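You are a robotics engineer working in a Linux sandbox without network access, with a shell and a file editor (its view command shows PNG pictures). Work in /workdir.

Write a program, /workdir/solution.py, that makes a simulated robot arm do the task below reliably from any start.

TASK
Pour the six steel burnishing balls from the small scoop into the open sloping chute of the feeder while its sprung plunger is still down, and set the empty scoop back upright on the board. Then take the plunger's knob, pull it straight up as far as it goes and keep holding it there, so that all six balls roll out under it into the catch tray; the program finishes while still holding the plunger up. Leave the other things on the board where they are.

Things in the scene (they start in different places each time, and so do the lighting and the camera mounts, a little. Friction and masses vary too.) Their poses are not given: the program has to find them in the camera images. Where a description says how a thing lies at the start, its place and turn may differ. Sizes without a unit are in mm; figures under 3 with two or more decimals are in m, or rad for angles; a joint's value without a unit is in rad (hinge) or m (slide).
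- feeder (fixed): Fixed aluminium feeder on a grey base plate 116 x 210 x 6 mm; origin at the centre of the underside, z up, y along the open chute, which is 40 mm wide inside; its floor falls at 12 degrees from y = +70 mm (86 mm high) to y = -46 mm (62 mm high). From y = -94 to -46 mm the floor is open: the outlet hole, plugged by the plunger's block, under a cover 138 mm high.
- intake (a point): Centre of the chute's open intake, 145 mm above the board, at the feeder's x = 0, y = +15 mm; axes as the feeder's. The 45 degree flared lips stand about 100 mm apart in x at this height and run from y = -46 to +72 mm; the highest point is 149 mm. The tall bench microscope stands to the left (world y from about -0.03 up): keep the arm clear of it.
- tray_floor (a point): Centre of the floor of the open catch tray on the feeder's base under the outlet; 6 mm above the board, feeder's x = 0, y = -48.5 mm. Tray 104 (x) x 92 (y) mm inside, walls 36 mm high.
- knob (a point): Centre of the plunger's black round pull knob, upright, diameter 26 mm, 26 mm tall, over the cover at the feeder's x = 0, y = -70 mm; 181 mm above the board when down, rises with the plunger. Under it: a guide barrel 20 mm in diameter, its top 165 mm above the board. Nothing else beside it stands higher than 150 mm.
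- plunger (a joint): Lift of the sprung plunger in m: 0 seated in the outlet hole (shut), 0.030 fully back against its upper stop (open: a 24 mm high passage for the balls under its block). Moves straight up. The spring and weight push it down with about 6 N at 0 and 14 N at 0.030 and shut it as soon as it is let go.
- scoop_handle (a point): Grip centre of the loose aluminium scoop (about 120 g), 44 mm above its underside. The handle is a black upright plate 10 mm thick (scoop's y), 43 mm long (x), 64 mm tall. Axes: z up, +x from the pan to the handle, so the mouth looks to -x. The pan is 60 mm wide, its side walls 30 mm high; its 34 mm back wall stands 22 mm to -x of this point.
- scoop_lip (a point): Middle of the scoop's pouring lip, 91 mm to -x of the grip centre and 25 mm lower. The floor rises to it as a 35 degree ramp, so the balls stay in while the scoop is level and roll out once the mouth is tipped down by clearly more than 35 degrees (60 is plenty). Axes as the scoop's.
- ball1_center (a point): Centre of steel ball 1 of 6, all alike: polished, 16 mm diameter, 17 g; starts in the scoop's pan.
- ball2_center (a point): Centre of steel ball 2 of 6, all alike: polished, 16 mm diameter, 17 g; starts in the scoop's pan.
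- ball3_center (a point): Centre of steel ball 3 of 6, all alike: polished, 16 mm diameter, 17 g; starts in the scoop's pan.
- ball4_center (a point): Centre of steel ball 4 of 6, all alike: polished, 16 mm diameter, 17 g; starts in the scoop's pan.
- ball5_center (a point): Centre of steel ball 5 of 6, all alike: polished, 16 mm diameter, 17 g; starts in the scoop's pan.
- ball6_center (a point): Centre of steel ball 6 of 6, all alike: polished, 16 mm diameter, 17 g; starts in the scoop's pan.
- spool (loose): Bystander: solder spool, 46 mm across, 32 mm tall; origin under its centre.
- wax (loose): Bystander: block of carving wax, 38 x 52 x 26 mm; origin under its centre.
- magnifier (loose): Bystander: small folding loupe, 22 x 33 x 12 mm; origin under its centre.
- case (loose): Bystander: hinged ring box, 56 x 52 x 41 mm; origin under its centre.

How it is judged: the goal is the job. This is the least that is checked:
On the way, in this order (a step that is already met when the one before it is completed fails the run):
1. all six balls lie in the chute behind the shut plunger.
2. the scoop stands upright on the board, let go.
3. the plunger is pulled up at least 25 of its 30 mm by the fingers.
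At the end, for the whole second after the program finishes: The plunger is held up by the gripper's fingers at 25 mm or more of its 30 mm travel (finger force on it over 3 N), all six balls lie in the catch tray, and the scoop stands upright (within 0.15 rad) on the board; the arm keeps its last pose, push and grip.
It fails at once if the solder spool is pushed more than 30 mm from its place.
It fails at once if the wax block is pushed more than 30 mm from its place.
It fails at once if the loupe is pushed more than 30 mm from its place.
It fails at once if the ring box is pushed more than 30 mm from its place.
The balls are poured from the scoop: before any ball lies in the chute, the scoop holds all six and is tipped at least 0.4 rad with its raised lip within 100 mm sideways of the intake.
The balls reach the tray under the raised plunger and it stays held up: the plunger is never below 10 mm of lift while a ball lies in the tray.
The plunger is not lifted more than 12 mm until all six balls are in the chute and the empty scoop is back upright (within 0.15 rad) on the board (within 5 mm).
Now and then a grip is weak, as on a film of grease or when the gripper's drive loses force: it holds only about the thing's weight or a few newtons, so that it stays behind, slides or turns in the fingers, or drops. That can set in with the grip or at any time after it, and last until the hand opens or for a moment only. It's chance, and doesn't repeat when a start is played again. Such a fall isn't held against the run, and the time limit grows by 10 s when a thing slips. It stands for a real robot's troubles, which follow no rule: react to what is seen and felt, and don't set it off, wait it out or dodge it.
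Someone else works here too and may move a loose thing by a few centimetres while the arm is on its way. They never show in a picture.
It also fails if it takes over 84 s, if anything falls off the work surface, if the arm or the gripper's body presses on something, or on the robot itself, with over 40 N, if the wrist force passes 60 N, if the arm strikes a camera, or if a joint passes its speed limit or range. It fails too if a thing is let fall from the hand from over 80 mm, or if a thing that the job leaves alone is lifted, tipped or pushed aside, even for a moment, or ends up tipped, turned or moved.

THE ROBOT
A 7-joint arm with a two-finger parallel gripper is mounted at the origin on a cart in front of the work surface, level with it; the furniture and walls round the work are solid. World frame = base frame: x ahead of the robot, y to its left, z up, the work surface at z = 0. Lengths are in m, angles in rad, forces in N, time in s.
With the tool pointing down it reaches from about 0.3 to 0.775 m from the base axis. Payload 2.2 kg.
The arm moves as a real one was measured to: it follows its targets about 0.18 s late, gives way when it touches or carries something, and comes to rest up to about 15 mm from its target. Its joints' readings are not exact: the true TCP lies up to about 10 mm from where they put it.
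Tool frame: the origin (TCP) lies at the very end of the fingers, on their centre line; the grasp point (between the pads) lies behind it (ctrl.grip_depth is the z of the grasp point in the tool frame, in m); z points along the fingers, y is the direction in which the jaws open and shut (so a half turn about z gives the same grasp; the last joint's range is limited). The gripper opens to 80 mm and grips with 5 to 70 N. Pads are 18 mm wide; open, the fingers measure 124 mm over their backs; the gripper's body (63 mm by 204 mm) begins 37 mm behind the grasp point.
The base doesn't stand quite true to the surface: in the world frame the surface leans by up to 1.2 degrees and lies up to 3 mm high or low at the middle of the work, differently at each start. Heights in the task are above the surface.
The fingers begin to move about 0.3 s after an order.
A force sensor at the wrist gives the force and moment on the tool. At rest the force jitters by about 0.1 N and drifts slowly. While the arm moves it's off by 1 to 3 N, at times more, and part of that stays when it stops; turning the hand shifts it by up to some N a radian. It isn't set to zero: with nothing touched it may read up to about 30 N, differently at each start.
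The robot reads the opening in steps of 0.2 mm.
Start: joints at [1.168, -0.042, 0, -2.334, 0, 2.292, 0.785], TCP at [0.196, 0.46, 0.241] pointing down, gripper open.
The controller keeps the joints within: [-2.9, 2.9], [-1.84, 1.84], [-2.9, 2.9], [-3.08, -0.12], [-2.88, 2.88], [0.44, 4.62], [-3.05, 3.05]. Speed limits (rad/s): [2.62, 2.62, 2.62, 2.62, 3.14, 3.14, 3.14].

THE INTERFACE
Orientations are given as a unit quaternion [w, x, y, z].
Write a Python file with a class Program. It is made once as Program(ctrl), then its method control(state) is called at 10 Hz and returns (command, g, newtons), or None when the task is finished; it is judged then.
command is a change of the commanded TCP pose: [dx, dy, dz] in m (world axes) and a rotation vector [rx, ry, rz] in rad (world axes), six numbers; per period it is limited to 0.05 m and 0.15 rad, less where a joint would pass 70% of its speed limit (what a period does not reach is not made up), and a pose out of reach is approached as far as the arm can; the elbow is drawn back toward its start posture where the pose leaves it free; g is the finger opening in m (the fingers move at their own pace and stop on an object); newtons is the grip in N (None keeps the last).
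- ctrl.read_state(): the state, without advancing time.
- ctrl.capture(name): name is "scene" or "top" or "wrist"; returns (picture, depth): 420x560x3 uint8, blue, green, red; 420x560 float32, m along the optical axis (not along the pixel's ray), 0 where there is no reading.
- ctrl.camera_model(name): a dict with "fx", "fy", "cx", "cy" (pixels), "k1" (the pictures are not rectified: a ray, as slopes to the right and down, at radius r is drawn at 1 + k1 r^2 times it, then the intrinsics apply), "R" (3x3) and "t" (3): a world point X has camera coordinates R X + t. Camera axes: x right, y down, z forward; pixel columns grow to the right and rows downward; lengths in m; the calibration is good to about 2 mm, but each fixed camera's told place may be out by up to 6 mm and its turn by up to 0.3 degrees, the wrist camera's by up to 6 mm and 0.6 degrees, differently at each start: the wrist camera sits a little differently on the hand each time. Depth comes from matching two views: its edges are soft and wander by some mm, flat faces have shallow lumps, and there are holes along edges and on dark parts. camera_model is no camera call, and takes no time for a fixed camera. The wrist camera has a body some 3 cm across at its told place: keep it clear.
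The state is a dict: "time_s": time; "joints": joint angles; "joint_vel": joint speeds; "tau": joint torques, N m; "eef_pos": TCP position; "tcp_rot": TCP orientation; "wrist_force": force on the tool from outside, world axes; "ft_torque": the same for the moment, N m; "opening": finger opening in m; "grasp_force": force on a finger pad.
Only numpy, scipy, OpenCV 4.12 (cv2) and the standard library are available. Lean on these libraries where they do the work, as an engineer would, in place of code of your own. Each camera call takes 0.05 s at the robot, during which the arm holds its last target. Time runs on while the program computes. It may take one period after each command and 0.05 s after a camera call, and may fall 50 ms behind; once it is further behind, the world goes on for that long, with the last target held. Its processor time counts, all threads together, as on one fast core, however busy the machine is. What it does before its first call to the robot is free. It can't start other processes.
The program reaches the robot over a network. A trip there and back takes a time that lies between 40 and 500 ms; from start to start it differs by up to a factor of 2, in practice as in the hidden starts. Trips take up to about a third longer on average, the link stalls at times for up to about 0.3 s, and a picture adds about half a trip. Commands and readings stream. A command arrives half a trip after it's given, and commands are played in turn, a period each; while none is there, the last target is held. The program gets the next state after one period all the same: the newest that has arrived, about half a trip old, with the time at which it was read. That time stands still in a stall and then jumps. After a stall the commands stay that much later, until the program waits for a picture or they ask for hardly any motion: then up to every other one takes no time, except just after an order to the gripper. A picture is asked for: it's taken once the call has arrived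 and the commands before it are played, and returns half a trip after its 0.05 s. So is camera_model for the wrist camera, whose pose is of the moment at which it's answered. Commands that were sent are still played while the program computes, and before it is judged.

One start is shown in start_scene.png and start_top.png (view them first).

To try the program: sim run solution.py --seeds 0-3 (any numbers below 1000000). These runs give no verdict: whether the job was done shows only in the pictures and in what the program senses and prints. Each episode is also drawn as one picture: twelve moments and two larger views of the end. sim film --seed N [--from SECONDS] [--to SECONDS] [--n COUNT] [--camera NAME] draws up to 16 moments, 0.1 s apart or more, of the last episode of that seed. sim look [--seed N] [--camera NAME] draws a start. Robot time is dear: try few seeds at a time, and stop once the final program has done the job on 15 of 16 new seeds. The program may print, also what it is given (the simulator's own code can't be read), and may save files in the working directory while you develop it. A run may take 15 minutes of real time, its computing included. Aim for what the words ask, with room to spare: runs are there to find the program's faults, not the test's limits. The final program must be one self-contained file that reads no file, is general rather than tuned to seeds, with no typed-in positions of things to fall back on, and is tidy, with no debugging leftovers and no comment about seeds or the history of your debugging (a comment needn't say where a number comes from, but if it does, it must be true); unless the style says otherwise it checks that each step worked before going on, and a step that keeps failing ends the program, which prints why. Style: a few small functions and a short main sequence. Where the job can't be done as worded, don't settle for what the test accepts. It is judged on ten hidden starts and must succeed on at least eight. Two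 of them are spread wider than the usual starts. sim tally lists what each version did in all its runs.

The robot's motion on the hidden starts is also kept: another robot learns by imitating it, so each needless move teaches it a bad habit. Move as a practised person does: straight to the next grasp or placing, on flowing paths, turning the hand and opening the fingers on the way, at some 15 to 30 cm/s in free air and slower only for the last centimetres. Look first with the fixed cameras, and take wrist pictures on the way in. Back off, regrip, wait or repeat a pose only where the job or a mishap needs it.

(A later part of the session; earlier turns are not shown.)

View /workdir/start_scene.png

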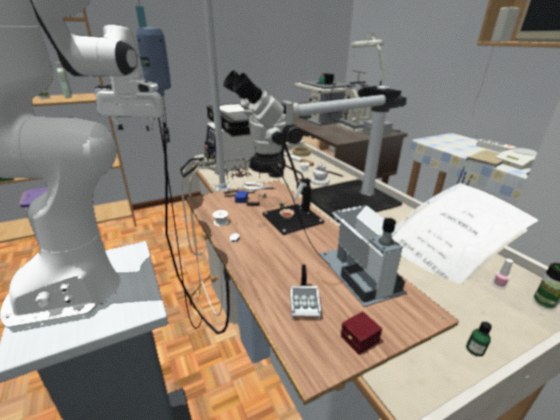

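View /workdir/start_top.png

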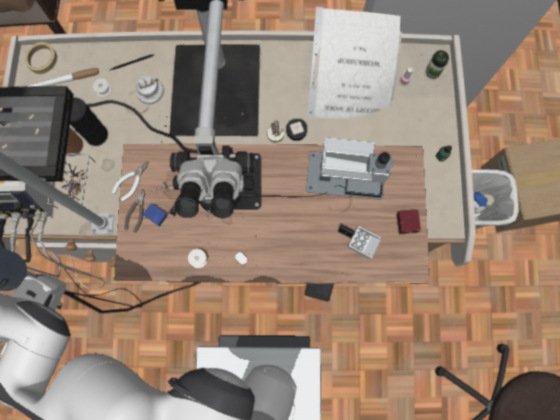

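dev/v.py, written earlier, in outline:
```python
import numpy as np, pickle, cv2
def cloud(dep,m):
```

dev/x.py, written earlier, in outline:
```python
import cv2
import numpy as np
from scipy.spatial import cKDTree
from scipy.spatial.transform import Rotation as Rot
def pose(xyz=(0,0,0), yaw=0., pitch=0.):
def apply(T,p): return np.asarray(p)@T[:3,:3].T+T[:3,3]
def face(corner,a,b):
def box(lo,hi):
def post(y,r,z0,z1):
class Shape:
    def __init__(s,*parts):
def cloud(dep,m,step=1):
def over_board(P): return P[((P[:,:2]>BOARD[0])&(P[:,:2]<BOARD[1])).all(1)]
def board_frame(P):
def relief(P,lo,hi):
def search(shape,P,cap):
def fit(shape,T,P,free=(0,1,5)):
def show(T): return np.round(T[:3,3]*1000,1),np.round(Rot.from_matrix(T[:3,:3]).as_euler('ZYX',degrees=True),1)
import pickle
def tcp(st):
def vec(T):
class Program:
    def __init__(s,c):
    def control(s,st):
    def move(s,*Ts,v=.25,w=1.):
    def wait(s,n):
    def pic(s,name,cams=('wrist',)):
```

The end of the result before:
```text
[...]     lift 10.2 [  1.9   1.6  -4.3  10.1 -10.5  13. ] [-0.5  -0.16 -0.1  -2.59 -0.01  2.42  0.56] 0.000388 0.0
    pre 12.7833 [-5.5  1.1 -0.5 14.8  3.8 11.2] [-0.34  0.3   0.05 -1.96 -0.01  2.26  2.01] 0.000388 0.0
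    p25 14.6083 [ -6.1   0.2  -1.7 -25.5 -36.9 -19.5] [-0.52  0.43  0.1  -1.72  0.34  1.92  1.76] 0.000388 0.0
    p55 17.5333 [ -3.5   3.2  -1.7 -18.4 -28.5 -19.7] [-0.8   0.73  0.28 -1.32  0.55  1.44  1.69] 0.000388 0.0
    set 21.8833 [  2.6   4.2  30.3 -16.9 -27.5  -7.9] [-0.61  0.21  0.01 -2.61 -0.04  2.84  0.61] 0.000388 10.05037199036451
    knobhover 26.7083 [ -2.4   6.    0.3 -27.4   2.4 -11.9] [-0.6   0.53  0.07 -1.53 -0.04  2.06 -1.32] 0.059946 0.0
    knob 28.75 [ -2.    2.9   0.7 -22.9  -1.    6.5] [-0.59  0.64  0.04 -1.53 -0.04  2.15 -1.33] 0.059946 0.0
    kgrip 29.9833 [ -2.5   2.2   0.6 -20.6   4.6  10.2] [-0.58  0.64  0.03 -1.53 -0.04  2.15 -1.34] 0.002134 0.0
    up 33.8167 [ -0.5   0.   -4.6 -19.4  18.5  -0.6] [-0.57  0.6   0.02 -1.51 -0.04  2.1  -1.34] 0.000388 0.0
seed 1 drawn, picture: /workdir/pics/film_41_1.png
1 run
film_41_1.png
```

```bash
cd /workdir; cat > dev/sp.py <<'E'
import pickle,sys
from v import *
log,pics=pickle.load(open('dev/x.pkl','rb'))
I=[]
for name,n,(im,dep),m,st in pics:
    a=im.copy();cv2.putText(a,name,(5,20),0,.7,(255,0,0),2);I.append(a)
while len(I)%4:I.append(I[0]*0)
cv2.imwrite('dev/A.png',np.vstack([np.hstack(I[k:k+4]) for k in range(0,len(I),4)]))
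E
python3 dev/sp.py
```

View /workdir/dev/A.png

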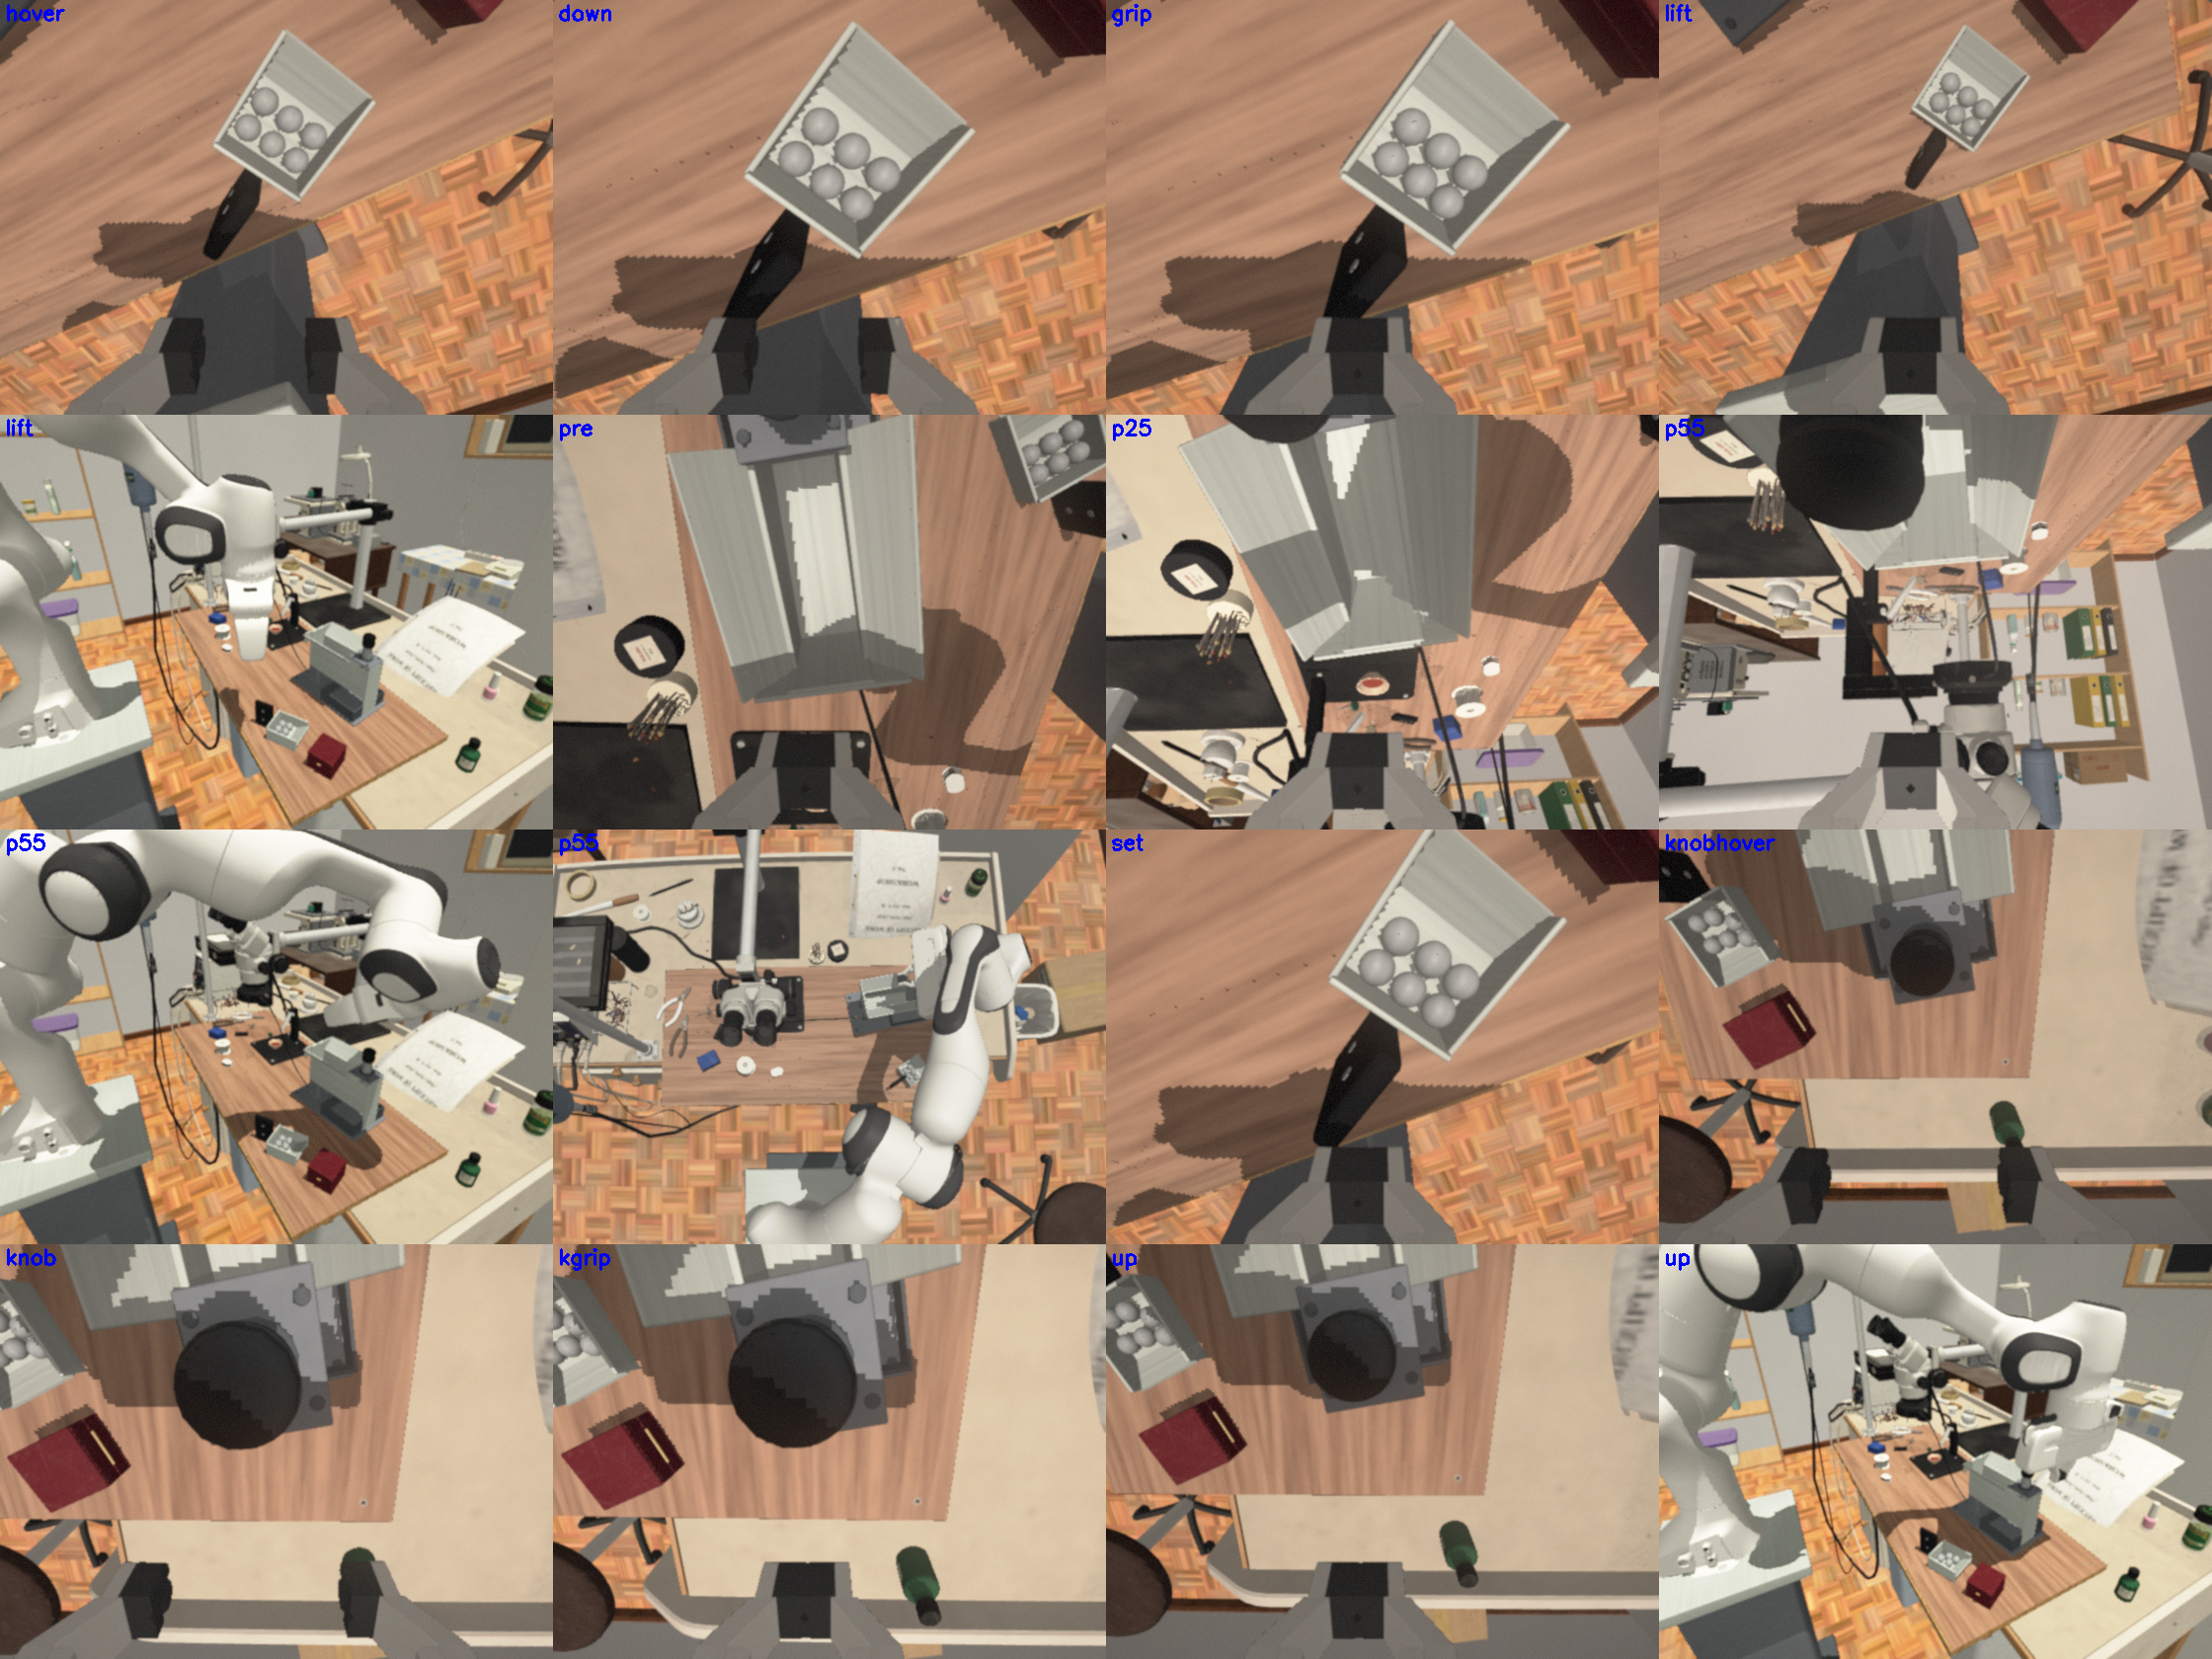

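```bash
cd /workdir; cp dev/x.pkl dev/x1.pkl; cat > dev/k.py <<'E'
import sys; sys.path.insert(0,'dev')
from x import *
np.set_printoptions(precision=3,suppress=True,linewidth=200)
log,pics=pickle.load(open('dev/x1.pkl','rb'))
DH=[(0,.333,0),(0,0,-1),(0,.316,1),(.0825,0,1),(-.0825,.384,-1),(0,0,1),(.088,0,1)]
def fk(q):
    T=np.eye(4);o=[]
    for (a,d,al),t in zip(DH,q):
        X=pose((a,0,0));X[:3,:3]=Rot.from_rotvec([al*np.pi/2,0,0]).as_matrix();T=T@X@pose((0,0,d),t);o.append(T)
    return o
st=log[0][0];print(inv(fk(st['joints'])[-1])@tcp(st)@DOWN)
E=inv(fk(st['joints'])[-1])@tcp(st)@DOWN
q0=st['joints']
for st,c in log[::3]:
    q=st['joints'];F=fk(q);p=(F[-1]@E)[:3,3]
    J=np.array([np.r_[np.cross(f[:3,2],p-f[:3,3]),f[:3,2]] for f in F]).T;n=np.linalg.svd(J)[2][-1];n*=np.sign(n[0])
    print(f"{st['time_s']:.1f}",q,np.round((vec(tcp(st))-c)*1000).astype(int),f'{n@(q-q0):.2f}',np.round(n,1),np.round(st['wrist_force']-log[0][0]['wrist_force'],1),round(st['opening'],3))
E
python3 dev/k.py
cat > dev/g.py <<'E'
import sys; sys.path.insert(0,'dev')
from x import *
log,pics=pickle.load(open('dev/x1.pkl','rb'))
S0,F0=pickle.load(open('dev/R.pkl','rb'))[0]
def views(L,M,s,r):
    o=[]
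    for a,b,k in((0,1,L[:,2]>.009),(0,2,L[:,2]>-1),(1,2,L[:,2]>-1),(1,2,abs(L[:,0])<.004)):
        I=np.full((600,600,3),255,'u1')
        for P,c in((M,(200,255,200)),(L[k],(255,0,0))):
            u=((P[:,a]-r[a])*s).astype(int);v=599-((P[:,b]-r[b])*s).astype(int);j=(u>=0)&(u<600)&(v>=0)&(v<600);I[v[j],u[j]]=c
        for t in np.arange(-.2,.3,.02):
            x=int((t-r[a])*s);y=599-int((t-r[b])*s);cv2.line(I,(x,0),(x,8),0);cv2.line(I,(0,y),(8,y),0);cv2.putText(I,str(round(t*1000)),(x,20),0,.35,0);cv2.putText(I,str(round(t*1000)),(10,y),0,.35,0)
        o.append(I)
    return np.hstack(o)
O=[]
for idx,sh,T0,s,r in((0,SCOOP,S0,4000,(-.11,-.07,-.01)),(1,SCOOP,S0,4000,(-.11,-.07,-.01)),(5,FEEDER,F0,2700,(-.11,-.11,-.01)),(11,FEEDER,F0,2700,(-.11,-.11,-.01))):
    name,n,(im,dep),m,st=pics[idx];P=cloud(dep,m);B=board_frame(P);P=apply(inv(B),P)
    T=T0
    for _ in range(2):T,q=fit(sh,T,P[P[:,2]>.008],range(6) if _ else (0,1,5))
    print(name,show(B),show(T),q);L=apply(inv(T),P);L=L[(abs(L[:,0]-(sh is SCOOP)*-.035)<.065)&(abs(L[:,1])<(.04 if sh is SCOOP else .11))];O.append(views(L,sh.points,s,r))
cv2.imwrite('dev/B.png',np.vstack(O))
E
python3 dev/g.py
```

View /workdir/dev/B.png

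```text
[[ 0.707  0.707 -0.    -0.   ]
 [-0.707  0.707 -0.    -0.   ]
 [-0.     0.     1.     0.219]
 [ 0.     0.     0.     1.   ]]
0.0 [ 1.168 -0.043  0.    -2.334  0.     2.292  0.785] [0 0 0 0 0 0] 0.00 [ 0.7  0.  -0.7 -0.  -0.   0.   0. ] [0. 0. 0.] 0.081
0.4 [ 1.168 -0.043 -0.001 -2.334  0.     2.292  0.785] [-9 25  2 44  0  0] 0.00 [ 0.7 -0.  -0.7 -0.  -0.   0.   0. ] [-0.4  0.3  0.3] 0.081
0.7 [ 1.138 -0.073 -0.032 -2.388  0.     2.295  0.786] [-14  64   0 106  21   2] 0.00 [ 0.7 -0.  -0.7 -0.  -0.1  0.   0.1] [-0.1  0.9 -0.9] 0.061
1.0 [ 1.062 -0.187 -0.089 -2.527 -0.011  2.312  0.786] [-11  66   1 109  29   9] -0.01 [ 0.7 -0.  -0.7  0.  -0.2 -0.   0.1] [-0.6 -0.3  0.5] 0.037
1.3 [ 0.963 -0.305 -0.144 -2.657 -0.05   2.325  0.787] [-11  65   2 115  29   8] -0.02 [ 0.7 -0.  -0.7  0.  -0.3 -0.   0.2] [-1.1  0.2  0.9] 0.036
1.6 [ 0.831 -0.398 -0.201 -2.755 -0.103  2.33   0.787] [  0  65   2 150  32   5] -0.03 [ 0.6 -0.  -0.7  0.  -0.4 -0.   0.3] [-1.4  1.2 -0.7] 0.036
1.9 [ 0.669 -0.493 -0.251 -2.847 -0.161  2.33   0.804] [  8  65   2 183  30   4] -0.03 [ 0.6 -0.1 -0.6  0.  -0.4 -0.   0.3] [-1.2 -0.   0.6] 0.036
2.2 [ 0.493 -0.576 -0.313 -2.918 -0.233  2.33   0.834] [  9  66   2 194  21   2] -0.01 [ 0.5 -0.1 -0.6  0.  -0.5 -0.1  0.3] [-1.3  0.8 -0.4] 0.036
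2.5 [ 0.305 -0.607 -0.396 -2.944 -0.31   2.33   0.848] [  0  59  10 171  17   2] 0.01 [ 0.5 -0.1 -0.6  0.  -0.5 -0.1  0.3] [-2.6  0.1  1. ] 0.036
2.8 [ 0.172 -0.572 -0.5   -2.939 -0.359  2.393  0.849] [-20  62  24 134 -11  22] 0.04 [ 0.5 -0.1 -0.6  0.  -0.5 -0.1  0.3] [-3.8 -0.3  0.9] 0.036
3.1 [ 0.134 -0.384 -0.615 -2.859 -0.343  2.519  0.841] [-24  67  27 113 -21  22] 0.00 [ 0.5 -0.1 -0.6  0.  -0.4 -0.1  0.3] [-2.9  0.1  0.2] 0.036
3.4 [ 0.116 -0.145 -0.675 -2.73  -0.137  2.608  0.719] [-16  44  18  51 -12  25] -0.19 [ 0.7 -0.1 -0.7  0.  -0.2 -0.   0.2] [-2.9 -0.2  0. ] 0.036
3.7 [ 0.067  0.018 -0.652 -2.633  0.004  2.632  0.631] [ -6   7   1 -11   3  -2] -0.32 [ 0.7  0.  -0.7  0.   0.  -0.  -0. ] [-3.3  0.1 -0.5] 0.036
4.0 [ 0.004  0.035 -0.587 -2.621  0.009  2.632  0.629] [ -4   5  -1 -11   7  -8] -0.41 [ 0.7  0.  -0.7  0.   0.1 -0.  -0. ] [-3.6  0.8  0.2] 0.036
4.3 [-0.056  0.035 -0.529 -2.62   0.009  2.632  0.629] [ -4   4  -1 -13   7  -6] -0.49 [ 0.7  0.  -0.7  0.   0.1 -0.  -0. ] [-3.6  0.7  0.1] 0.036
4.9 [-0.118  0.035 -0.467 -2.619  0.009  2.632  0.629] [ -3   5   9 -19   7  -5] -0.58 [ 0.7  0.  -0.7  0.   0.1 -0.  -0. ] [-3.6  0.8  0.1] 0.036
5.2 [-0.167  0.065 -0.415 -2.619  0.034  2.665  0.603] [ -2   5  29 -28   1  -5] -0.64 [ 0.7  0.  -0.7  0.   0.1 -0.  -0.1] [-3.6  0.5  0.7] 0.036
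5.5 [-0.223  0.153 -0.348 -2.619  0.104  2.746  0.536] [ -3   7  30 -30   3  -6] -0.66 [ 0.7  0.  -0.6  0.   0.3 -0.  -0.2] [-3.4  0.6  0. ] 0.036
5.8 [-0.289  0.21  -0.273 -2.613  0.161  2.811  0.473] [  0   7  30 -22 -12   0] -0.65 [ 0.7  0.  -0.6  0.   0.4 -0.  -0.3] [-6.8  3.5 18.8] 0.036
6.1 [-0.341  0.213 -0.224 -2.611  0.171  2.828  0.452] [  3   5  31 -14 -28   6] -0.70 [ 0.7  0.  -0.6  0.   0.4 -0.  -0.3] [-7.   3.3 21. ] 0.036
6.4 [-0.366  0.213 -0.201 -2.61   0.171  2.831  0.452] [  3   5  31 -17 -31  10] -0.73 [ 0.7  0.  -0.6  0.   0.4 -0.  -0.3] [-7.5  3.7 22.2] 0.036
6.7 [-0.385  0.213 -0.183 -2.61   0.171  2.832  0.452] [  3   4  30 -19 -33  14] -0.75 [ 0.7  0.  -0.6  0.   0.4 -0.  -0.3] [-7.7  3.6 22.8] 0.036
7.2 [-0.405  0.213 -0.165 -2.609  0.165  2.833  0.452] [  4   4  30 -15 -34  15] -0.78 [ 0.7  0.  -0.6  0.   0.4 -0.  -0.3] [-7.   3.7 22.2] 0.036
7.5 [-0.415  0.213 -0.148 -2.608  0.157  2.836  0.452] [  7   7  31   0 -37  15] -0.80 [ 0.7  0.  -0.6  0.   0.4 -0.  -0.3] [-3.5  4.8 19.6] 0.018
7.8 [-0.429  0.215 -0.135 -2.606  0.145  2.84   0.452] [  9   7  31  10 -41  13] -0.81 [ 0.6  0.  -0.6  0.   0.4 -0.  -0.3] [-3.1  4.7 19.5] 0.0
8.1 [-0.443  0.215 -0.124 -2.605  0.133  2.841  0.457] [  8   6  31  12 -41  11] -0.83 [ 0.6  0.  -0.6  0.   0.4 -0.  -0.3] [-3.5  5.  20.6] 0.0
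8.6 [-0.455  0.215 -0.114 -2.605  0.12   2.841  0.467] [  9   5   9  13 -40   9] -0.85 [ 0.6  0.  -0.6  0.   0.4 -0.  -0.3] [-3.8  5.  19.1] 0.0
8.9 [-0.462  0.205 -0.117 -2.603  0.078  2.81   0.496] [  6   3 -47  13 -18   4] -0.91 [ 0.7  0.  -0.6  0.   0.4 -0.  -0.3] [-4.1  0.4 -1.7] 0.0
9.2 [-0.468  0.077 -0.124 -2.6    0.023  2.664  0.533] [  6   0 -62  13  -2   7] -1.05 [ 0.7  0.  -0.7  0.   0.1 -0.  -0.1] [-2.9  0.6  0.2] 0.0
9.5 [-0.476 -0.093 -0.124 -2.589 -0.006  2.49   0.554] [  6   0 -29  11  -8  13] -1.07 [ 0.7 -0.  -0.7  0.  -0.1 -0.   0.1] [-3.6  0.5  0.3] 0.0
9.8 [-0.486 -0.161 -0.117 -2.586 -0.012  2.423  0.557] [  2   1  -5  10 -13  15] -1.08 [ 0.7 -0.  -0.7  0.  -0.2 -0.   0.1] [-3.7  0.3  0.7] 0.0
10.1 [-0.497 -0.161 -0.105 -2.586 -0.012  2.42   0.557] [  2   2  -4  10 -11  13] -1.09 [ 0.7 -0.  -0.7  0.  -0.2 -0.   0.1] [-3.7  0.5  0. ] 0.0
10.8 [-0.509 -0.161 -0.093 -2.586 -0.012  2.42   0.558] [ -7  -1  -4  51 -10  12] -1.11 [ 0.7 -0.  -0.7  0.  -0.2 -0.   0.1] [-3.6  0.4 -0.2] 0.0
11.1 [-0.511 -0.157 -0.064 -2.572 -0.012  2.419  0.665] [-48 -10  -1 229 -15   8] -1.12 [ 0.7 -0.  -0.7  0.  -0.2 -0.   0.1] [-5.1  0.5  0.7] 0.0
11.4 [-0.502 -0.078  0.01  -2.467 -0.012  2.403  0.994] [-61 -14   4 282 -23   3] -1.17 [ 0.7  0.  -0.7  0.  -0.1 -0.   0.1] [-3.9  1.4  0.5] 0.0
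11.7 [-0.454  0.053  0.051 -2.304 -0.012  2.368  1.386] [-60 -12   3 278 -17  13] -1.20 [ 0.7 -0.  -0.7 -0.   0.1  0.  -0. ] [-4.7  1.3 -0.3] 0.0
12.0 [-0.391  0.18   0.057 -2.13  -0.012  2.316  1.742] [-48  -8   3 218  -5  20] -1.22 [ 0.7 -0.  -0.7 -0.   0.2  0.  -0.1] [-3.6  1.4  0.6] 0.0
12.3 [-0.347  0.282  0.057 -1.988 -0.012  2.269  1.974] [-12   4   0  56   4  16] -1.24 [ 0.7 -0.  -0.7 -0.   0.3  0.  -0.2] [-3.1  3.8 -0.1] 0.0
12.6 [-0.339  0.305  0.05  -1.957 -0.012  2.257  2.012] [-6  2 -1 18  5 12] -1.24 [ 0.6 -0.  -0.7 -0.   0.3  0.  -0.2] [-3.7  3.3  0.3] 0.0
13.1 [-0.334  0.305  0.044 -1.955 -0.012  2.255  2.015] [-5  2 -1 15 -2 11] -1.23 [ 0.6 -0.  -0.7 -0.   0.3  0.  -0.2] [-3.8  3.4  0.2] 0.0
13.4 [-0.334  0.306  0.041 -1.95  -0.006  2.243  2.015] [  -7    6   -3   10 -110    5] -1.23 [ 0.6 -0.  -0.7 -0.   0.3  0.  -0.2] [-3.8  3.3 -0.1] 0.0
13.7 [-0.37   0.325  0.042 -1.898  0.118  2.155  1.94 ] [  -9   10   -4  -21 -174   -8] -1.19 [ 0.6 -0.  -0.7  0.   0.3 -0.  -0.2] [-3.8  3.3  0.1] 0.0
14.0 [-0.45   0.372  0.063 -1.811  0.26   2.022  1.824] [ -11    5   -3  -30 -145  -18] -1.16 [ 0.6 -0.  -0.7  0.   0.3 -0.1 -0.2] [-3.4  2.4  0.4] 0.0
14.3 [-0.508  0.42   0.086 -1.739  0.333  1.93   1.766] [ -9  -1  -2 -31 -52 -21] -1.15 [ 0.6 -0.  -0.7  0.   0.3 -0.1 -0.2] [-3.6  2.1  0.4] 0.0
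14.6 [-0.52   0.432  0.1   -1.722  0.338  1.917  1.761] [ -6   0  -2 -26 -37 -19] -1.15 [ 0.6 -0.  -0.7  0.   0.3 -0.1 -0.2] [-3.6  2.6  0.5] 0.0
15.1 [-0.528  0.433  0.109 -1.72   0.338  1.915  1.761] [ -6   4  -3 -23 -70 -18] -1.17 [ 0.6 -0.  -0.7  0.   0.3 -0.1 -0.2] [-3.6  2.4  0.6] 0.0
15.4 [-0.554  0.45   0.12  -1.69   0.365  1.865  1.747] [  -8    9   -5  -27 -123  -24] -1.16 [ 0.6 -0.  -0.7  0.   0.3 -0.1 -0.2] [-3.7  2.3  0.9] 0.0
15.7 [-0.605  0.494  0.138 -1.624  0.415  1.774  1.718] [  -9    8   -5  -33 -133  -30] -1.14 [ 0.6 -0.  -0.7  0.   0.3 -0.1 -0.2] [-3.6  2.3  0.1] 0.0
16.0 [-0.652  0.545  0.16  -1.551  0.459  1.683  1.701] [  -9   10   -6  -37 -143  -36] -1.11 [ 0.6 -0.  -0.7  0.   0.3 -0.1 -0.2] [-3.9  1.8  0.5] 0.0
16.3 [-0.703  0.607  0.188 -1.468  0.502  1.584  1.694] [  -9   10   -7  -44 -144  -45] -1.08 [ 0.5 -0.1 -0.7  0.   0.3 -0.1 -0.2] [-3.4  1.7  0.7] 0.0
16.6 [-0.752  0.674  0.22  -1.382  0.539  1.491  1.694] [ -8   7  -5 -48 -98 -50] -1.04 [ 0.5 -0.1 -0.7  0.   0.4 -0.2 -0.2] [-3.5  1.5  0.3] 0.0
16.9 [-0.784  0.721  0.248 -1.327  0.551  1.445  1.694] [ -6   2  -5 -39 -46 -43] -1.02 [ 0.5 -0.1 -0.7  0.   0.4 -0.2 -0.2] [-3.5  1.1  0.4] 0.0
17.2 [-0.795  0.73   0.266 -1.317  0.551  1.442  1.694] [ -4   3  -3 -25 -35 -28] -1.03 [ 0.5 -0.1 -0.7  0.   0.4 -0.2 -0.2] [-3.5  1.3  0.3] 0.0
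17.5 [-0.804  0.732  0.278 -1.316  0.551  1.442  1.694] [ -4   3  -2 -18 -28 -20] -1.04 [ 0.5 -0.1 -0.7  0.   0.4 -0.2 -0.2] [-3.5  1.2  0.3] 0.0
18.4 [-0.813  0.734  0.291 -1.316  0.551  1.442  1.694] [ -3  -3   3 -14  87 -13] -1.06 [ 0.5 -0.1 -0.7  0.   0.4 -0.2 -0.2] [-3.8  1.4  0.5] 0.0
18.7 [-0.79   0.701  0.296 -1.358  0.48   1.552  1.695] [  8 -21   5  -1 257   9] -1.14 [ 0.5 -0.1 -0.7  0.   0.4 -0.1 -0.2] [-3.7 -0.1  0.4] 0.0
19.0 [-0.688  0.559  0.277 -1.545  0.329  1.808  1.751] [ 18 -16   7  11 271  10] -1.31 [ 0.6 -0.1 -0.7  0.   0.4 -0.1 -0.2] [-3.8  2.4  0.5] 0.0
19.3 [-0.558  0.431  0.227 -1.746  0.131  2.056  1.883] [ 29  -6   5 -50 204  -2] -1.40 [ 0.6 -0.1 -0.7  0.   0.3 -0.  -0.2] [-3.1  2.9  0. ] 0.0
19.6 [-0.482  0.333  0.185 -1.923 -0.025  2.21   1.916] [  62   17   -3 -231   48   -7] -1.42 [ 0.6 -0.  -0.7 -0.   0.3  0.  -0.2] [-3.   3.8 -0.1] 0.0
19.9 [-0.512  0.206  0.153 -2.109 -0.037  2.28   1.634] [  68   14   -3 -296   16  -14] -1.37 [ 0.7 -0.  -0.7 -0.   0.2  0.  -0.1] [-3.4  2.5  0.1] 0.0
20.2 [-0.563  0.07   0.117 -2.294 -0.037  2.329  1.244] [  63    8   -3 -288   12  -26] -1.33 [ 0.7 -0.  -0.7 -0.   0.1  0.  -0. ] [-3.9  2.   0.7] 0.0
20.5 [-0.595 -0.049  0.059 -2.449 -0.035  2.365  0.86 ] [  42    3   20 -198   20  -26] -1.28 [ 0.7  0.  -0.7  0.  -0.  -0.   0. ] [-3.8  0.8 -0.1] 0.0
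20.8 [-0.61  -0.07   0.015 -2.573 -0.035  2.484  0.637] [  5  -1  62 -45  10 -15] -1.26 [ 0.7  0.  -0.7  0.  -0.1 -0.   0.1] [-4.3  0.6  1.5] 0.0
21.1 [-0.61   0.086  0.013 -2.614 -0.035  2.689  0.614] [  0   5  60 -19   0  -8] -1.26 [ 0.7 -0.  -0.7 -0.   0.1  0.  -0.1] [-3.4 -0.2  0.1] 0.0
21.4 [-0.61   0.206  0.011 -2.613 -0.035  2.83   0.611] [  2   5  30 -17 -22  -7] -1.14 [ 0.7 -0.  -0.6 -0.   0.4  0.  -0.3] [-6.4  3.9 19.6] 0.0
21.7 [-0.61   0.208  0.011 -2.613 -0.035  2.837  0.611] [  3   4  30 -17 -27  -8] -1.13 [ 0.7 -0.  -0.6 -0.   0.4  0.  -0.3] [-6.5  4.3 20.3] 0.0
22.2 [-0.61   0.208  0.011 -2.613 -0.035  2.837  0.611] [  3   4  30 -17 -27  -8] -1.13 [ 0.7 -0.  -0.6 -0.   0.4  0.  -0.3] [-6.5  4.3 20.1] 0.0
22.5 [-0.61   0.208  0.011 -2.613 -0.035  2.837  0.611] [  3   4  30 -17 -28  -8] -1.13 [ 0.7 -0.  -0.6 -0.   0.4  0.  -0.3] [-7.1  2.1 19.4] 0.002
22.8 [-0.61   0.211  0.003 -2.612 -0.035  2.842  0.605] [  1   0  30 -19 -31 -10] -1.12 [ 0.7 -0.  -0.6 -0.   0.4  0.  -0.3] [-5.3  2.5 18.4] 0.029
23.1 [-0.605  0.222  0.003 -2.608 -0.035  2.847  0.605] [  3   2  16 -14 -29 -10] -1.10 [ 0.6 -0.  -0.6 -0.   0.4  0.  -0.3] [-2.5  3.8 12.3] 0.057
23.4 [-0.603  0.24   0.003 -2.606 -0.035  2.838  0.605] [  0   4 -56 -13  -4  -4] -1.08 [ 0.6 -0.  -0.5 -0.   0.4  0.  -0.3] [-3.9  0.7 -0.9] 0.06
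23.7 [-0.603  0.091  0.003 -2.594 -0.035  2.671  0.605] [  6  -3 -77 -15   3  -9] -1.24 [ 0.7 -0.  -0.7 -0.   0.1  0.  -0.1] [-3.3  0.1 -0.7] 0.06
24.0 [-0.603 -0.124  0.003 -2.571 -0.035  2.44   0.594] [  -8    2  -40 -120   -1  -19] -1.24 [ 0.7  0.  -0.7  0.  -0.1 -0.   0.1] [-3.5  1.4  0.2] 0.06
24.3 [-0.596 -0.182  0.003 -2.509 -0.035  2.337  0.452] [ -33   15   -1 -265  -11  -28] -1.26 [ 0.7  0.  -0.7  0.  -0.2 -0.   0.1] [-3.  -0.1  0.9] 0.06
24.6 [-0.58  -0.099  0.    -2.406 -0.035  2.325  0.184] [ -39   21    4 -284   -8  -34] -1.27 [ 0.7  0.  -0.7  0.  -0.1 -0.   0.1] [-2.7  0.2  0. ] 0.06
24.9 [-0.573  0.016 -0.    -2.273 -0.035  2.305 -0.099] [ -40   20    2 -294    5  -35] -1.22 [ 0.7 -0.  -0.7 -0.   0.   0.  -0. ] [-1.7 -0.3 -0.6] 0.06
25.2 [-0.57   0.133  0.003 -2.119 -0.035  2.267 -0.41 ] [ -39   18    2 -280   17  -31] -1.11 [ 0.7 -0.  -0.7 -0.   0.1  0.  -0.1] [-1.  -0.4  0.1] 0.06
25.5 [-0.572  0.242  0.017 -1.966 -0.035  2.219 -0.69 ] [ -39   22    2 -288   22  -24] -0.97 [ 0.7 -0.  -0.7 -0.   0.2  0.  -0.1] [-0.3  0.1 -0.9] 0.06
25.8 [-0.588  0.362  0.045 -1.787 -0.035  2.156 -0.988] [ -36   23    2 -269   16  -17] -0.81 [ 0.6 -0.  -0.7 -0.   0.3  0.  -0.2] [-0.4  0.6 -0.1] 0.06
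26.1 [-0.602  0.471  0.068 -1.62  -0.04   2.092 -1.225] [ -16   15    1 -124    7  -14] -0.67 [ 0.6 -0.  -0.7 -0.   0.4  0.  -0.2] [1.8 0.7 0.1] 0.06
26.4 [-0.603  0.526  0.071 -1.539 -0.042  2.062 -1.312] [ -4   7  -1 -37   2 -12] -0.60 [ 0.6 -0.  -0.7 -0.   0.4  0.  -0.2] [ 0.7  0.5 -0.3] 0.06
26.7 [-0.603  0.529  0.071 -1.53  -0.042  2.056 -1.322] [ -2   6   0 -27   2 -12] -0.60 [ 0.6 -0.  -0.7 -0.   0.4  0.  -0.2] [0.6 0.7 0.1] 0.06
27.3 [-0.603  0.53   0.071 -1.53  -0.042  2.056 -1.324] [ -3   7  11 -25   2 -11] -0.60 [ 0.6 -0.  -0.7 -0.   0.4  0.  -0.2] [0.9 0.9 0.1] 0.06
27.6 [-0.603  0.548  0.067 -1.53  -0.042  2.061 -1.327] [ -5   8  28 -25  -4   0] -0.58 [ 0.6 -0.  -0.7 -0.   0.4  0.  -0.2] [0.8 0.8 0.2] 0.06
27.9 [-0.601  0.597  0.06  -1.53  -0.042  2.106 -1.331] [ -4   6  23 -25  -6   3] -0.51 [ 0.5 -0.  -0.7 -0.   0.4  0.  -0.2] [0.9 0.6 0.1] 0.06
28.2 [-0.596  0.635  0.053 -1.53  -0.042  2.143 -1.333] [ -2   4   3 -25  -5   5] -0.45 [ 0.5 -0.  -0.7 -0.   0.5  0.  -0.3] [ 1.   0.7 -0.4] 0.06
28.5 [-0.592  0.639  0.048 -1.53  -0.042  2.148 -1.334] [ -2   3   1 -24  -3   6] -0.44 [ 0.5 -0.  -0.7 -0.   0.5  0.  -0.3] [ 0.9  0.5 -0.1] 0.06
29.1 [-0.587  0.639  0.041 -1.53  -0.042  2.148 -1.335] [ -2   3   1 -22   1   8] -0.43 [ 0.5 -0.  -0.7 -0.   0.5  0.  -0.3] [ 0.9  0.8 -0. ] 0.06
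29.4 [-0.585  0.639  0.039 -1.53  -0.042  2.148 -1.336] [ -2   2   1 -22   2   8] -0.43 [ 0.5 -0.  -0.7 -0.   0.5  0.  -0.3] [ 0.9  0.8 -0. ] 0.059
29.7 [-0.582  0.639  0.036 -1.53  -0.042  2.149 -1.336] [ -2   2   1 -21   3   9] -0.43 [ 0.5 -0.  -0.7 -0.   0.5  0.  -0.3] [ 1.   0.9 -0.1] 0.031
30.0 [-0.58   0.639  0.033 -1.53  -0.042  2.149 -1.337] [ -2   2   1 -21   5  10] -0.42 [ 0.5 -0.  -0.7 -0.   0.5  0.  -0.3] [ 0.9  0.8 -0.1] 0.002
30.5 [-0.578  0.639  0.031 -1.53  -0.042  2.149 -1.337] [ -3   2  -2 -20   6  11] -0.42 [ 0.5 -0.  -0.7 -0.   0.5  0.  -0.3] [ 0.9  0.9 -0.1] 0.0
30.8 [-0.576  0.638  0.029 -1.529 -0.042  2.149 -1.337] [ -3   2  -9 -20   7  11] -0.42 [ 0.5 -0.  -0.7 -0.   0.5  0.  -0.3] [ 0.8  0.8 -0.1] 0.0
31.1 [-0.575  0.631  0.027 -1.528 -0.042  2.149 -1.338] [ -1   1 -11 -19  13   4] -0.42 [ 0.5 -0.  -0.7 -0.   0.5  0.  -0.3] [ 0.9  0.9 -0.3] 0.0
31.4 [-0.574  0.621  0.026 -1.526 -0.042  2.144 -1.338] [ -1   0 -11 -19  18  -1] -0.43 [ 0.5 -0.  -0.7 -0.   0.5  0.  -0.3] [0.9 0.7 0.1] 0.0
31.7 [-0.572  0.612  0.024 -1.521 -0.041  2.131 -1.339] [ -1   0 -11 -19  18  -1] -0.44 [ 0.5 -0.  -0.7 -0.   0.5  0.  -0.3] [ 0.6  0.9 -0.3] 0.0
32.0 [-0.571  0.604  0.023 -1.515 -0.04   2.116 -1.339] [ -1   0 -10 -19  19  -1] -0.45 [ 0.5 -0.  -0.7 -0.   0.4  0.  -0.2] [ 0.7  0.9 -0.2] 0.0
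32.3 [-0.57   0.597  0.022 -1.51  -0.039  2.105 -1.34 ] [  0   0  -5 -19  19  -1] -0.45 [ 0.5 -0.  -0.7 -0.   0.4  0.  -0.2] [0.8 0.8 0.1] 0.0
32.6 [-0.57   0.597  0.021 -1.51  -0.038  2.103 -1.34 ] [  0   0  -5 -19  19  -1] -0.45 [ 0.5 -0.  -0.7 -0.   0.4  0.  -0.2] [ 0.7  0.9 -0. ] 0.0
32.9 [-0.569  0.597  0.02  -1.51  -0.037  2.103 -1.341] [ -1   0  -5 -19  19  -1] -0.45 [ 0.5 -0.  -0.7 -0.   0.4  0.  -0.2] [ 0.8  0.9 -0. ] 0.0
33.2 [-0.568  0.597  0.02  -1.51  -0.037  2.103 -1.341] [ -1   0  -5 -19  19  -1] -0.45 [ 0.5 -0.  -0.7 -0.   0.4  0.  -0.2] [0.7 0.9 0. ] 0.0
33.5 [-0.568  0.597  0.019 -1.51  -0.037  2.103 -1.341] [ -1   0  -5 -19  19  -1] -0.45 [ 0.5 -0.  -0.7 -0.   0.4  0.  -0.2] [ 0.8  0.9 -0.1] 0.0
33.8 [-0.567  0.597  0.019 -1.51  -0.036  2.103 -1.341] [ -1   0  -5 -19  19  -1] -0.45 [ 0.5 -0.  -0.7 -0.   0.4  0.  -0.2] [0.8 0.9 0. ] 0.0
hover (array([0. , 0. , 4.3]), array([ 0. , -0. , -0.8])) (array([ 375. , -229.4,   -1.3]), array([121.5,   2.2,  -0.7])) 0.6947368421052632
down (array([0., 0., 4.]), array([-0. ,  0.1, -0.9])) (array([ 381.1, -231.8,   23.3]), array([121.5, -14.8,  -1.7])) 0.74
pre (array([ 0. ,  0. , -1.3]), array([ 0. , -0.4, -0.8])) (array([ 591. , -227.9,    1.2]), array([11.7,  0.4,  0.8])) 0.959731543624161
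knobhover (array([ 0. ,  0. , -3.7]), array([ 0. , -0.1, -1.4])) (array([ 578.3, -227.9,    2.9]), array([11.1, -0.4,  3.2])) 0.9174389216512215
```

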